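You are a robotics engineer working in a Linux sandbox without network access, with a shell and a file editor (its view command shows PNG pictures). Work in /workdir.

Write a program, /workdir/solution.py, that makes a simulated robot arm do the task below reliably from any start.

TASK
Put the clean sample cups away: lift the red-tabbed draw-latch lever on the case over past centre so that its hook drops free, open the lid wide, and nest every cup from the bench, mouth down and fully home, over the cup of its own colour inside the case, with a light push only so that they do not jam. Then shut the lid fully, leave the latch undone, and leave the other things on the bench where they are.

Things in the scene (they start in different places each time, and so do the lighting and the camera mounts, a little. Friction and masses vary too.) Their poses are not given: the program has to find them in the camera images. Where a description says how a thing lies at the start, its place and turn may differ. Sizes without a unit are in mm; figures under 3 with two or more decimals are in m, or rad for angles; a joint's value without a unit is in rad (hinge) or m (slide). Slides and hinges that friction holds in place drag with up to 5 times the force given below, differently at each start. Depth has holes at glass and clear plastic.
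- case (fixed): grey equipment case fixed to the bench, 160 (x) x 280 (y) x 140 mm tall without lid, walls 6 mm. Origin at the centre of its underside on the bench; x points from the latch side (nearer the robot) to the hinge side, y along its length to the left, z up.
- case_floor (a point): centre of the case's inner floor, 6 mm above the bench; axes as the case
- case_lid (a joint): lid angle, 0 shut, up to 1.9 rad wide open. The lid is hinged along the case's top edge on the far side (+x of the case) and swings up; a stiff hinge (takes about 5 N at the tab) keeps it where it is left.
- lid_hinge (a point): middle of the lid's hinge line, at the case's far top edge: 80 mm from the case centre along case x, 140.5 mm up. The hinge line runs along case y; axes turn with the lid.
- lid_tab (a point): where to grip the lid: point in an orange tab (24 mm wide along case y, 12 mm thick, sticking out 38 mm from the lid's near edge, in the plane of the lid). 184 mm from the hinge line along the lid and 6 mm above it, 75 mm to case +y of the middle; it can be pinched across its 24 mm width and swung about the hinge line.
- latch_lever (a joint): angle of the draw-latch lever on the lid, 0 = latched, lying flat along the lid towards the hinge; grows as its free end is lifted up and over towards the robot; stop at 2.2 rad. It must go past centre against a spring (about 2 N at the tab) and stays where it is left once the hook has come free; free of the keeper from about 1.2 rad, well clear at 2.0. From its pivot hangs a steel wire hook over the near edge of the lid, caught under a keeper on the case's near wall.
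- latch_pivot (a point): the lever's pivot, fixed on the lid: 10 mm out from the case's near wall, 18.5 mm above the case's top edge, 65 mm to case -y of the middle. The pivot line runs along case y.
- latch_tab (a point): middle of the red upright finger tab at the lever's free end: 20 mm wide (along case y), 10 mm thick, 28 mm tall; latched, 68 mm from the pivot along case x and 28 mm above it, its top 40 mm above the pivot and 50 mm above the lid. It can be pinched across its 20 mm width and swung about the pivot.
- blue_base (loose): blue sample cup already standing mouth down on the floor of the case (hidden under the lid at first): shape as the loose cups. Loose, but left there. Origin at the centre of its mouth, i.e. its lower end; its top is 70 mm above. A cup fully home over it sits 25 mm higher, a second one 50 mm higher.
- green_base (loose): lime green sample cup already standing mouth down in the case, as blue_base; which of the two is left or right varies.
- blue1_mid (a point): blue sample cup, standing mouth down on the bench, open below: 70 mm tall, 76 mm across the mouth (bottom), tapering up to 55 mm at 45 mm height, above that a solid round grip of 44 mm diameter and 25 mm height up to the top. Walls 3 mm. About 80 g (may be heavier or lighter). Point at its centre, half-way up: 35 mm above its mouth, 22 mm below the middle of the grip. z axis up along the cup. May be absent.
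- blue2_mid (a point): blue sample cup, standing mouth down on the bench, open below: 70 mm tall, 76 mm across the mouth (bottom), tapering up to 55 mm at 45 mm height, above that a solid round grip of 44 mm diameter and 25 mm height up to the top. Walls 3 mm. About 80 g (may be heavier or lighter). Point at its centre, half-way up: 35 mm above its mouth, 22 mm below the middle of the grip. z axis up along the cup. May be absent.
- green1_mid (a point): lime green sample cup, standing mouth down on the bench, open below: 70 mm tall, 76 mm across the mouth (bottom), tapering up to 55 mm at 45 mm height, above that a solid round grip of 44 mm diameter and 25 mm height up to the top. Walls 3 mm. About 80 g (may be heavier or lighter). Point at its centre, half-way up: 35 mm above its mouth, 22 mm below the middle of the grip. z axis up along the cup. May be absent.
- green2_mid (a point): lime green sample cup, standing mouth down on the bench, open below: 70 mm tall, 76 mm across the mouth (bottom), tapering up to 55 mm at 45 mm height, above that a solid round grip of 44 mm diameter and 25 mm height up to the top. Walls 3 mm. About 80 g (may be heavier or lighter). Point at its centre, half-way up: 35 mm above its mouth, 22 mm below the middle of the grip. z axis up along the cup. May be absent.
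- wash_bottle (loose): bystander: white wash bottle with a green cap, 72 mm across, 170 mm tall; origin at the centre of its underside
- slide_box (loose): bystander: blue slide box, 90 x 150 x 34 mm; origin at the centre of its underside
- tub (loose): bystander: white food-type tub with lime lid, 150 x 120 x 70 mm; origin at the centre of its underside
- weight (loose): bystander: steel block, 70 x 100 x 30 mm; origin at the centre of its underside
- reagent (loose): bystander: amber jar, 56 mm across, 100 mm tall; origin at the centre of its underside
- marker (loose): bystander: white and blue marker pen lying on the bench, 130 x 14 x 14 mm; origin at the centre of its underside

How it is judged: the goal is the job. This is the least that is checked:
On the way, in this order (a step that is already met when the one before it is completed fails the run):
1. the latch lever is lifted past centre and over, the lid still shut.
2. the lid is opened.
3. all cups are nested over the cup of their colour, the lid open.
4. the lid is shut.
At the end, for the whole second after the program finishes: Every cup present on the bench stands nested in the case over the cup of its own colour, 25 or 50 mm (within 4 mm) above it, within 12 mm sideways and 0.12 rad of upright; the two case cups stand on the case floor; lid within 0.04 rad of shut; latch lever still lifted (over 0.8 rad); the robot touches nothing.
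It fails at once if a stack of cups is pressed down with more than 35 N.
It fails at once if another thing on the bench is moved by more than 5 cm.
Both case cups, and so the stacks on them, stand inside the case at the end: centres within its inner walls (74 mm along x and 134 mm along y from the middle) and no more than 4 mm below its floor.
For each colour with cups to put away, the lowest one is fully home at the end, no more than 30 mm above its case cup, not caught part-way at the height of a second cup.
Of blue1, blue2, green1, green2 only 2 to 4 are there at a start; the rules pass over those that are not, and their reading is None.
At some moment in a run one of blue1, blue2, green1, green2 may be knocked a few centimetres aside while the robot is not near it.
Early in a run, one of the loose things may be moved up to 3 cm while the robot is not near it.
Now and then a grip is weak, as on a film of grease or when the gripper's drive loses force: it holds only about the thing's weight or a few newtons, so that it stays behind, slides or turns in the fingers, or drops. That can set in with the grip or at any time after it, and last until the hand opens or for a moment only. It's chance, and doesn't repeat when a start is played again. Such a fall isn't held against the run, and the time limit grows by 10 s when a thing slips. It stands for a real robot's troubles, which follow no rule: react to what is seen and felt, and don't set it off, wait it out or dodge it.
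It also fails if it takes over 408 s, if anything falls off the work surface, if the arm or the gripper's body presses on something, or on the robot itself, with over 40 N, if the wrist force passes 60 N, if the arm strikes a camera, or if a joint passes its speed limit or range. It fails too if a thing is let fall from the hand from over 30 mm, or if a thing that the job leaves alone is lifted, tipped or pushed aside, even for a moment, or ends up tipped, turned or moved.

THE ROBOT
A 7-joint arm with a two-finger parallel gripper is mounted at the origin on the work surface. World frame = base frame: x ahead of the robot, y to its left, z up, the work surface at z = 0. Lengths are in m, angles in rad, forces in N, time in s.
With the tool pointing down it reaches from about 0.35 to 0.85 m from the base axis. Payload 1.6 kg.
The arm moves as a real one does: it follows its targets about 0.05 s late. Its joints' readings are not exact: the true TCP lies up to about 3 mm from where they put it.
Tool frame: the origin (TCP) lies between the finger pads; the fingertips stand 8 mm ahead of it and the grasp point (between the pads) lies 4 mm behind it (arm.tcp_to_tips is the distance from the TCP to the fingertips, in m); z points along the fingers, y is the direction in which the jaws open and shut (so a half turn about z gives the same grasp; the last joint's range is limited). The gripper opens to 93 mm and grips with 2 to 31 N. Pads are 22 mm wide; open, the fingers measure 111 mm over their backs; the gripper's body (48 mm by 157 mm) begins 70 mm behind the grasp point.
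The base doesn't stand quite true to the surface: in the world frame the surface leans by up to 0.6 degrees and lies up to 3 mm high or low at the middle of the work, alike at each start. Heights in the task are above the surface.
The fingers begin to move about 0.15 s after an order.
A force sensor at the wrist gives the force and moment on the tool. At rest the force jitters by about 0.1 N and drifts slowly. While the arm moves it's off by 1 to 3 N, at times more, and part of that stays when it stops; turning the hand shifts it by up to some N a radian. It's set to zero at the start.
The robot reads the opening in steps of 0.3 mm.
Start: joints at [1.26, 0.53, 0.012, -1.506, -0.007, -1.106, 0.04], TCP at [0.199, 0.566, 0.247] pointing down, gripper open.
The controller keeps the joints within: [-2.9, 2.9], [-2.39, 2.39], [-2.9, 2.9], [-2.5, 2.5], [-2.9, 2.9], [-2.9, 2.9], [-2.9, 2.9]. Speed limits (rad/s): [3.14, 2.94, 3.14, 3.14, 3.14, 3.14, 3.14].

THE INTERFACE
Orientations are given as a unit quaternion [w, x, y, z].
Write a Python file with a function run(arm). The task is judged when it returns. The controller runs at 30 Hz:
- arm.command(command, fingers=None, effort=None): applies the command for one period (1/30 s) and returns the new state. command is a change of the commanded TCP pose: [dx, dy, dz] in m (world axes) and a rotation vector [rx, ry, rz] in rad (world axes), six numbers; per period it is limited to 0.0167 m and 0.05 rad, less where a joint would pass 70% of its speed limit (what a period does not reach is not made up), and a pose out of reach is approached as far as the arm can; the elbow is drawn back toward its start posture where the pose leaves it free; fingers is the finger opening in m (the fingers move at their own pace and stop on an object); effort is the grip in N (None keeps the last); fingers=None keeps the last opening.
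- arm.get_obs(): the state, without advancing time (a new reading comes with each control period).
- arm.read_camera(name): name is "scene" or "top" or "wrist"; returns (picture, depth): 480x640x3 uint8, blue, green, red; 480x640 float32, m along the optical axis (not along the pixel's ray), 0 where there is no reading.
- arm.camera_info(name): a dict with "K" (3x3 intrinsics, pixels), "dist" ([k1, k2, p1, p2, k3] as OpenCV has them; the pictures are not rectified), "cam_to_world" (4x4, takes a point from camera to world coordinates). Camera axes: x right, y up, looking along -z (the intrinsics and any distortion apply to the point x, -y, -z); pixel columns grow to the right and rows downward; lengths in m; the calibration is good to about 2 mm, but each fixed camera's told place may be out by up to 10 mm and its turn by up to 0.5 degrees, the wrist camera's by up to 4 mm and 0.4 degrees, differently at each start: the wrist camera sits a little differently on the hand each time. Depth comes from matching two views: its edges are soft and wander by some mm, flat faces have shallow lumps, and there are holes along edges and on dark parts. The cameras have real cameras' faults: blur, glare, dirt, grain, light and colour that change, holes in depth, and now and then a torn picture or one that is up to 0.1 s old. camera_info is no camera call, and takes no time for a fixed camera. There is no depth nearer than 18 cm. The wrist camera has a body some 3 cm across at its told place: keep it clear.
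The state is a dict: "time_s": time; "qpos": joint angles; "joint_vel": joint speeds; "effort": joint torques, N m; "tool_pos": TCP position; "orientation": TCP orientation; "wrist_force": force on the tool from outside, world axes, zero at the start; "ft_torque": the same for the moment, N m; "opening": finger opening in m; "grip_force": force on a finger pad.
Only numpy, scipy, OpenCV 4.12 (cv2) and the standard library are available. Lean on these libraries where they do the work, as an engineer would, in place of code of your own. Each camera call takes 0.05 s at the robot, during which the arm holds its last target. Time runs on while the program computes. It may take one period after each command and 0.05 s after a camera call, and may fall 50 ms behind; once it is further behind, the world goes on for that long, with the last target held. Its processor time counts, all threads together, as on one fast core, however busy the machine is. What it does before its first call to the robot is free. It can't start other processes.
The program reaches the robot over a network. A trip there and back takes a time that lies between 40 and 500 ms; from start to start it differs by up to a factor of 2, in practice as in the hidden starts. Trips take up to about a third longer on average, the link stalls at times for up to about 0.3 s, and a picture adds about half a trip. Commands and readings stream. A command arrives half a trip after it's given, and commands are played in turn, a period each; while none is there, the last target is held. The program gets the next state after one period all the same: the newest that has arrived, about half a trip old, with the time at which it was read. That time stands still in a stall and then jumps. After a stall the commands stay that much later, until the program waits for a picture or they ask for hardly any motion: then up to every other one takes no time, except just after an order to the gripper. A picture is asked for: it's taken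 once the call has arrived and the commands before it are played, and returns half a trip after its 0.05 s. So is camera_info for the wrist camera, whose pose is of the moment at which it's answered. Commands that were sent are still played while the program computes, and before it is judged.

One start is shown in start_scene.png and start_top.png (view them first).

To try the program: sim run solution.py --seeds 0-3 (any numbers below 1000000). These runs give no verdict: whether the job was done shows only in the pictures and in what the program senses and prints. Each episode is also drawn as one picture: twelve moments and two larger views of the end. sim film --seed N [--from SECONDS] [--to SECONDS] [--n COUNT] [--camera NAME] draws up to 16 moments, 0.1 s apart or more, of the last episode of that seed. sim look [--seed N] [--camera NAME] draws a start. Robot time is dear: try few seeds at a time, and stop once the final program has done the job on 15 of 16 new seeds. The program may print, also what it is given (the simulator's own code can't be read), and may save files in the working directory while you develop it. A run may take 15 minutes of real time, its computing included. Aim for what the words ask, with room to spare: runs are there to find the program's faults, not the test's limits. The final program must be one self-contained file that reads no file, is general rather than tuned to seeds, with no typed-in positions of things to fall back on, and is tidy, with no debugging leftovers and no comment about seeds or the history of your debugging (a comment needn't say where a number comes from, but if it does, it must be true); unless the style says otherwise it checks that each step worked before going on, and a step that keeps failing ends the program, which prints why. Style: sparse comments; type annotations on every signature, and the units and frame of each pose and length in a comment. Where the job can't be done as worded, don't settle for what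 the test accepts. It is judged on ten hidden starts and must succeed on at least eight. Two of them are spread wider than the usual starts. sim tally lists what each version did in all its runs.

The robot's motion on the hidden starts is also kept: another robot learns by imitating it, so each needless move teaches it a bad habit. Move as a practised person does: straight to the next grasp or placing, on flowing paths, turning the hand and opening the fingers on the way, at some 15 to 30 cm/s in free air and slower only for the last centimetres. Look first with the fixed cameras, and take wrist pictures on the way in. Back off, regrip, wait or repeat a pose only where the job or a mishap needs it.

View /workdir/start_scene.png

View /workdir/start_top.png

```bash
cd /workdir; ls -la; sim --help; sim run --help; sim look --help; sim film --help; nproc; python3 -c "import cv2,scipy,numpy,sys;print(cv2.__version__,scipy.__version__,numpy.__version__,sys.version)"
```

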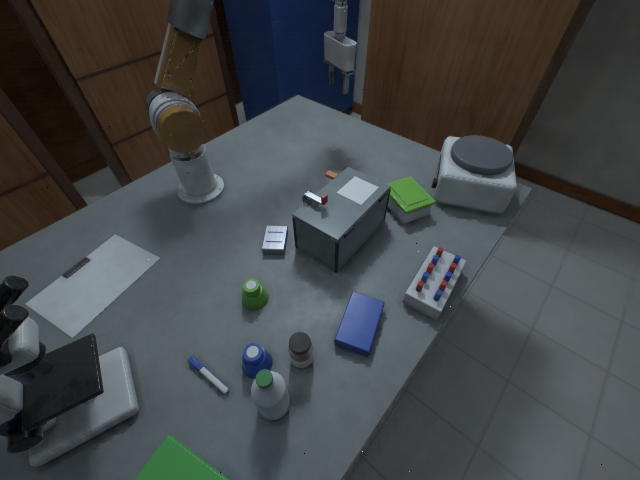

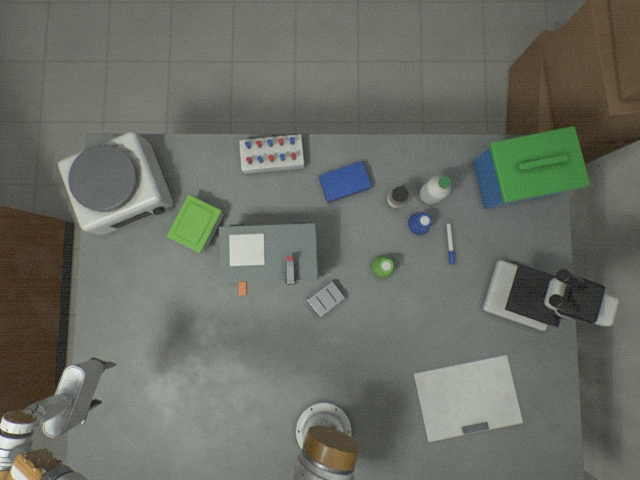

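```text
total 848
drwxr-xr-x  3 agent agent   4096 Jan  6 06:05 .
drwxr-xr-x 23 root  root    4096 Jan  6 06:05 ..
drwxr-xr-x  2 agent agent   4096 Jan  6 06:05 pics
-rw-r--r--  1 agent agent 328143 Jan  1  1970 start_scene.png
-rw-r--r--  1 agent agent 520649 Jan  1  1970 start_top.png
usage: sim [-h] {run,look,film,tally} ...

positional arguments:
  {run,look,film,tally}

options:
  -h, --help            show this help message and exit
usage: sim run [-h] [--seeds SEEDS] [--film] program

positional arguments:
  program

options:
  -h, --help     show this help message and exit
  --seeds SEEDS
  --film
usage: sim look [-h] [--seed SEED] [--camera CAMERA]

options:
  -h, --help       show this help message and exit
  --seed SEED
  --camera CAMERA
usage: sim film [-h] [--seed SEED] [--from START] [--to STOP] [--n N]
                [--camera CAMERA]

options:
  -h, --help       show this help message and exit
  --seed SEED
  --from START
  --to STOP
  --n N
  --camera CAMERA
4
4.12.0 1.16.1 2.3.5 3.13.15 (main, Aug  5 2026, 12:25:43) [GCC 15.3.0]
```

```bash
cd /workdir; for s in 1 2 3 4 5 6; do sim look --seed $s --camera top; done; sim look --seed 1 --camera wrist; sim look --seed 1; ls pics; sim tally
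```

```text
picture: /workdir/pics/look_1.png
picture: /workdir/pics/look_2.png
picture: /workdir/pics/look_3.png
picture: /workdir/pics/look_4.png
picture: /workdir/pics/look_5.png
picture: /workdir/pics/look_6.png
picture: /workdir/pics/look_7.png
picture: /workdir/pics/look_8.png
look_1.png
look_2.png
look_3.png
look_4.png
look_5.png
look_6.png
look_7.png
look_8.png
no runs yet
```

```bash
cd /workdir; python3 -c "
import cv2,numpy as np
I=[cv2.imread(f'pics/look_{i}.png') for i in range(1,9)]
print([i.shape for i in I])
I=[cv2.resize(i,(640,480)) for i in I]
cv2.imwrite('m.png',np.vstack([np.hstack(I[k:k+3]) for k in (0,3)]+[np.hstack(I[6:8]+[I[0]*0])]))"
```

View /workdir/m.png

```text
[(480, 640, 3), (480, 640, 3), (480, 640, 3), (480, 640, 3), (480, 640, 3), (480, 640, 3), (480, 640, 3), (480, 640, 3)]
```

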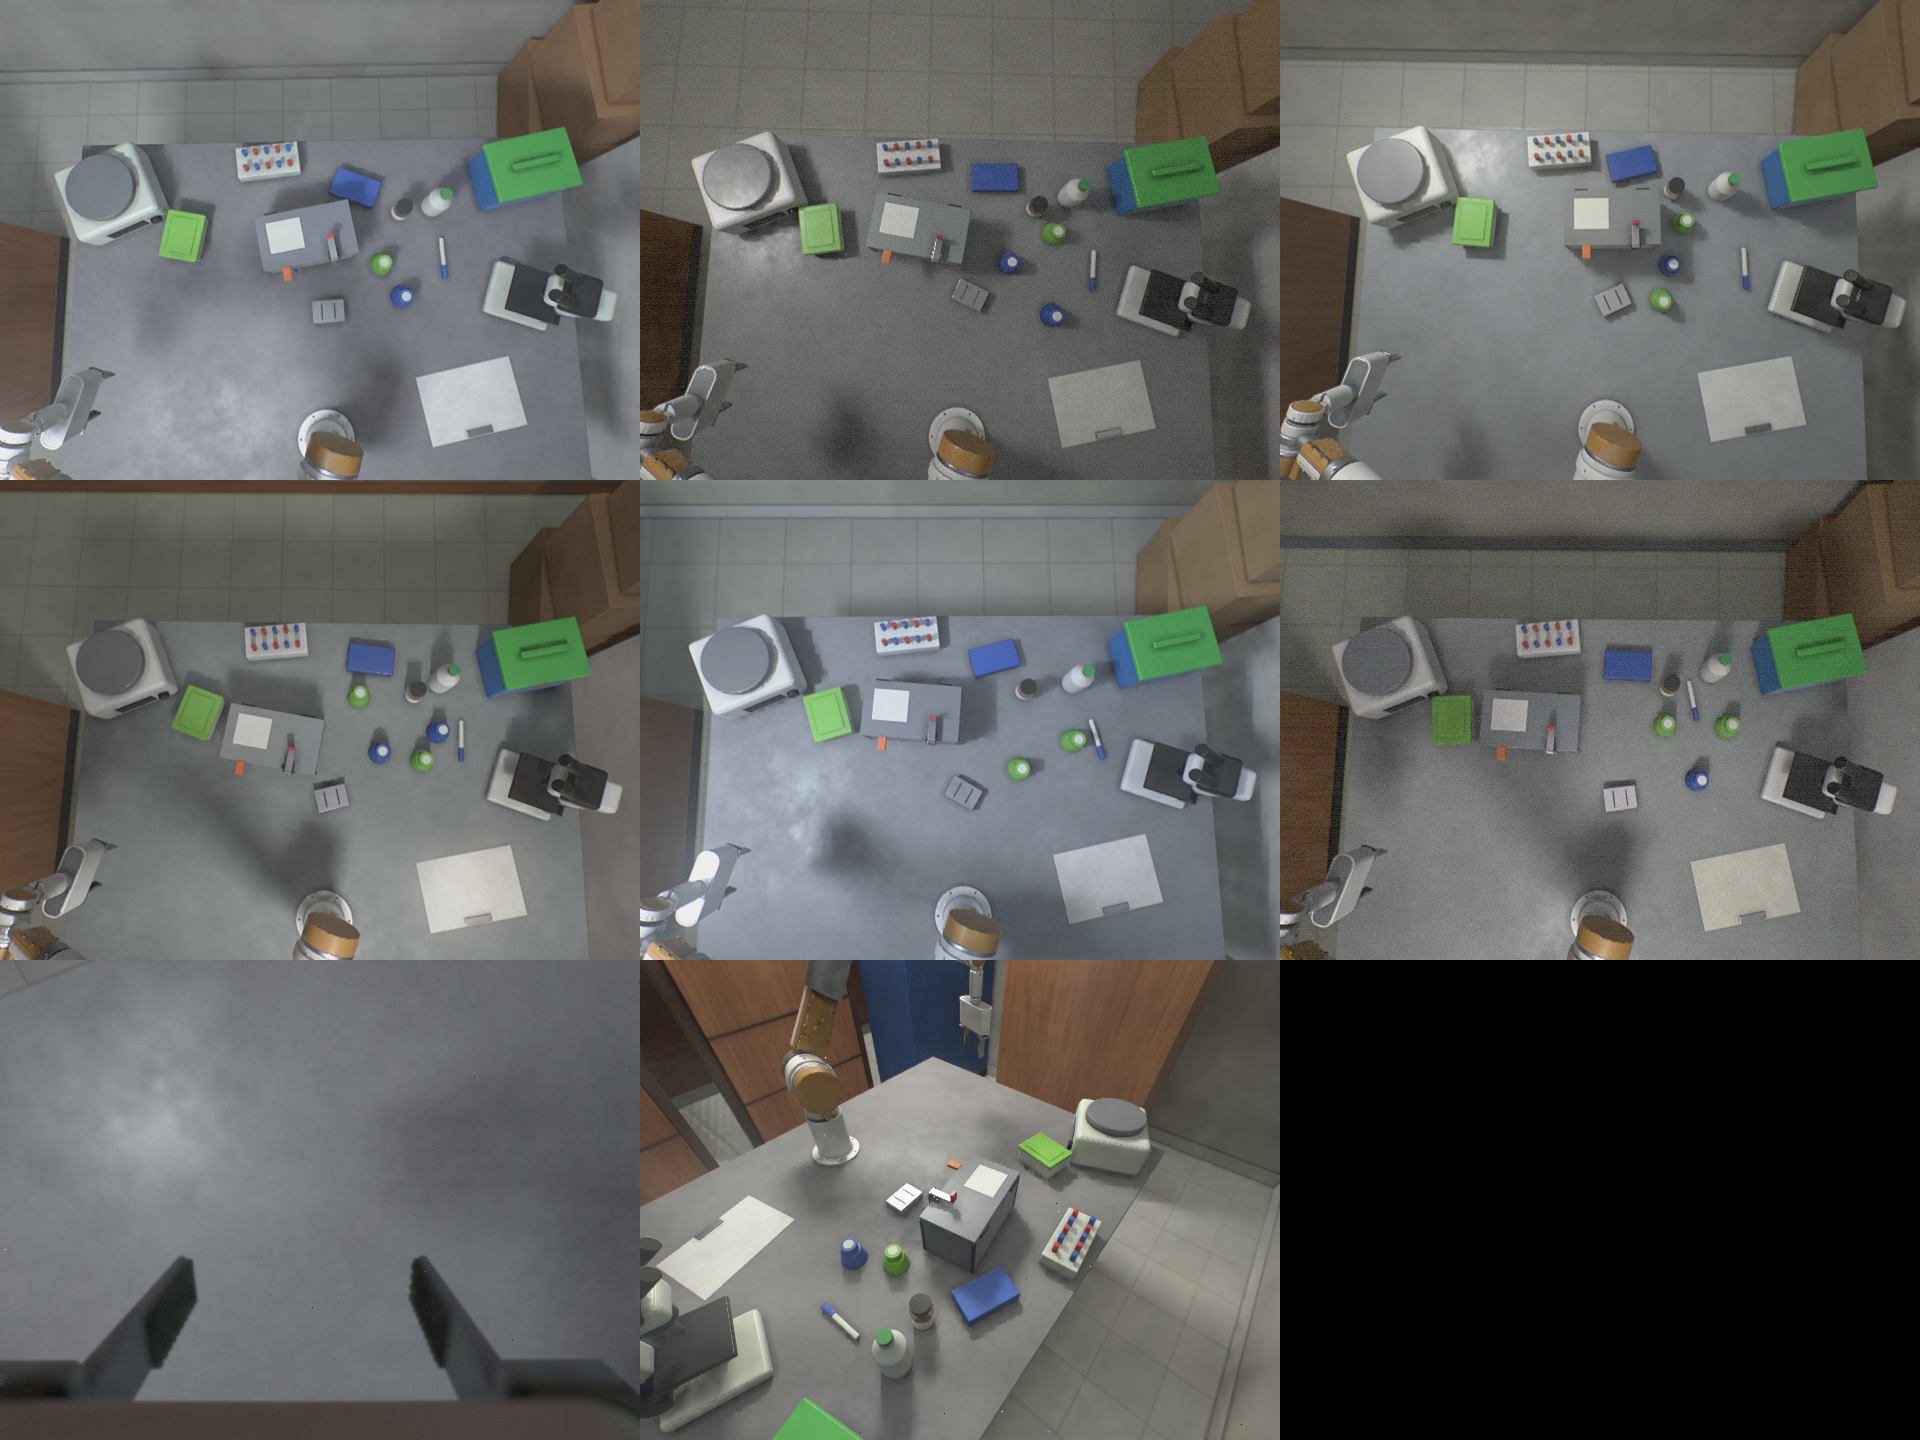

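```bash
cd /workdir; mkdir -p d; cat > probe.py <<'E'
import numpy as np, pickle, time
from scipy.spatial.transform import Rotation as R
def run(arm):
    np.set_printoptions(precision=4,suppress=True)
    D={}
    s=arm.get_obs(); print(s, arm.tcp_to_tips, [a for a in dir(arm) if a[0]!='_'])
    for n in ('top','scene','wrist'):
        i=arm.camera_info(n); print(n,i)
        D[n]=(arm.read_camera(n),i,arm.get_obs()); print(arm.get_obs()['time_s'])
    q=s['orientation']; Rc=R.from_quat([*q[1:],q[0]]); p=np.array(s['tool_pos']); print(Rc.as_matrix())
    log=[]
    def go(P,Rt,T):
        nonlocal p,Rc
        n=int(T*30); dv=(Rt*Rc.inv()).as_rotvec(); dp=P-p; u0=0
        for k in range(1,n+1):
            u=k/n; u=u*u*(3-2*u)
            s=arm.command(np.r_[dp*(u-u0),dv*(u-u0)]); u0=u
            log.append((p+dp*u,s))
        p=P; Rc=Rt
        for k in range(20): s=arm.command(np.zeros(6)); log.append((p,s))
        print(p,s)
    Rd=Rc
    yaw=lambda a:R.from_euler('z',a)*Rd
    for k,(P,a) in enumerate([([.42,.25,.33],-0.8),([.45,.08,.30],-1.2),([.5,-.2,.25],-1.2)]):
        go(np.array(P),yaw(a),2.0)
        D['w%d'%k]=(arm.read_camera('wrist'),arm.camera_info('wrist'),arm.get_obs())
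        D['t%d'%k]=(arm.read_camera('top'),arm.camera_info('top'),arm.get_obs())
    D['log']=log
    pickle.dump(D,open('d/probe.pkl','wb'))
E
time sim run probe.py --seeds 4
```

```text
seed 4: ran (14.45 s)
  peaks (forces smoothed over 0.04 s; joint_speed as a share of its limit): {'wrist_N': 0.59, 'joint_speed': 0.15}
  printed:
    {'time_s': 0.0, 'qpos': array([ 1.2602,  0.5299,  0.0119, -1.5062, -0.0066, -1.1061,  0.0404]), 'joint_vel': array([-0.0008, -0.0015, -0.0013,  0.0007,  0.001 , -0.0001,  0.0001]), 'effort': array([ -0.1738, -31.6171,  -1.3704,   8.5703,  -0.4419,   0.0273,
            -0.0104]), 'tool_pos': array([0.1987, 0.5659, 0.2463]), 'orientation': array([ 0.0001,  0.8159,  0.5782, -0.0003]), 'wrist_force': array([0., 0., 0.]), 'ft_torque': array([ 0.0174, -0.0125,  0.0187]), 'grip_force': 0.0, 'opening': 0.093275} 0.008 ['MotionError', 'camera_info', 'command', 'get_obs', 'read_camera', 'tcp_to_tips']
    top {'K': array([[412.18,   0.  , 319.5 ],
           [  0.  , 412.18, 239.5 ],
           [  0.  ,   0.  ,   1.  ]]), 'dist': array([-0.,  0.,  0.,  0.,  0.]), 'cam_to_world': array([[ 0.0092,  0.9913, -0.1311,  0.4327],
           [-0.9997,  0.0065, -0.0214, -0.0042],
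           [-0.0204,  0.1313,  0.9911,  1.3253],
           [ 0.    ,  0.    ,  0.    ,  1.    ]])}
    0.3083
    scene {'K': array([[328.8,   0. , 319.5],
           [  0. , 328.8, 239.5],
           [  0. ,   0. ,   1. ]]), 'dist': array([-0.0076,  0.0103,  0.    ,  0.    ,  0.    ]), 'cam_to_world': array([[ 0.7367, -0.5038,  0.451 ,  0.9803],
           [ 0.6762,  0.5578, -0.4813, -0.4092],
           [-0.0091,  0.6595,  0.7516,  0.8207],
           [ 0.    ,  0.    ,  0.    ,  1.    ]])}
    0.7333
    wrist {'K': array([[389.92,   0.  , 318.7 ],
           [  0.  , 389.38, 239.3 ],
           [  0.  ,   0.  ,   1.  ]]), 'dist': array([-0.0542,  0.0625,  0.0002,  0.0003, -0.0209]), 'cam_to_world': array([[ 0.9433,  0.3165,  0.0998,  0.2288],
           [-0.3318,  0.9009,  0.2797,  0.6417],
           [-0.0014, -0.297 ,  0.9549,  0.39  ],
           [ 0.    ,  0.    ,  0.    ,  1.    ]])}
    1.45
    [[ 0.3314  0.9435 -0.0003]
     [ 0.9435 -0.3314 -0.0005]
     [-0.0006 -0.0001 -1.    ]]
    [0.42 0.25 0.33] {'time_s': 3.9667, 'qpos': array([ 0.7601,  0.3098, -0.2357, -1.637 ,  0.0771, -1.2031,  0.0732]), 'joint_vel': array([-0.042 , -0.0135,  0.063 , -0.0166, -0.0271, -0.0012,  0.0204]), 'effort': array([ -2.5476, -22.3954,  -1.0044,   7.8227,  -0.7411,   0.074 ,
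             0.013 ]), 'tool_pos': array([0.42  , 0.2512, 0.3306]), 'orientation': array([-0.0004,  0.9765,  0.2155,  0.0003]), 'wrist_force': array([-0.4347,  3.3242, -0.1345]), 'ft_torque': array([ 0.1153,  0.0316, -0.0266]), 'grip_force': 0.0, 'opening': 0.093275}
    [0.45 0.08 0.3 ] {'time_s': 8.075, 'qpos': array([ 0.4159,  0.2773, -0.2428, -1.7682,  0.0739, -1.1049,  0.1155]), 'joint_vel': array([-0.0399, -0.0125,  0.0491, -0.0119, -0.0207,  0.0021,  0.0171]), 'effort': array([ -2.0504, -20.6263,  -0.4079,   7.5596,  -0.738 ,   0.2093,
             0.0664]), 'tool_pos': array([0.4501, 0.0804, 0.3002]), 'orientation': array([-0.0001,  0.9999,  0.0166,  0.    ]), 'wrist_force': array([ 0.3073,  4.7755, -0.3301]), 'ft_torque': array([ 0.158 , -0.0306, -0.0376]), 'grip_force': 0.0, 'opening': 0.093275}
    [ 0.5  -0.2   0.25] {'time_s': 11.8833, 'qpos': array([-0.2295,  0.4536, -0.1598, -1.6436,  0.0804, -1.0508, -0.4471]), 'joint_vel': array([-0.0334, -0.008 ,  0.05  , -0.0107, -0.0239,  0.0038,  0.0225]), 'effort': array([ -2.0121, -27.6908,  -0.7863,   7.3637,  -0.7046,   0.2092,
             0.0518]), 'tool_pos': array([ 0.5003, -0.1995,  0.2504]), 'orientation': array([0.    , 0.9999, 0.0169, 0.    ]), 'wrist_force': array([0.1632, 4.722 , 0.0771]), 'ft_torque': array([ 0.1365, -0.0133, -0.0381]), 'grip_force': 0.0, 'opening': 0.093275}
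seed 4 drawn, picture: /workdir/pics/film_1_4.png
1 run

real	0m58.679s
user	0m0.064s
sys	0m0.019s
```

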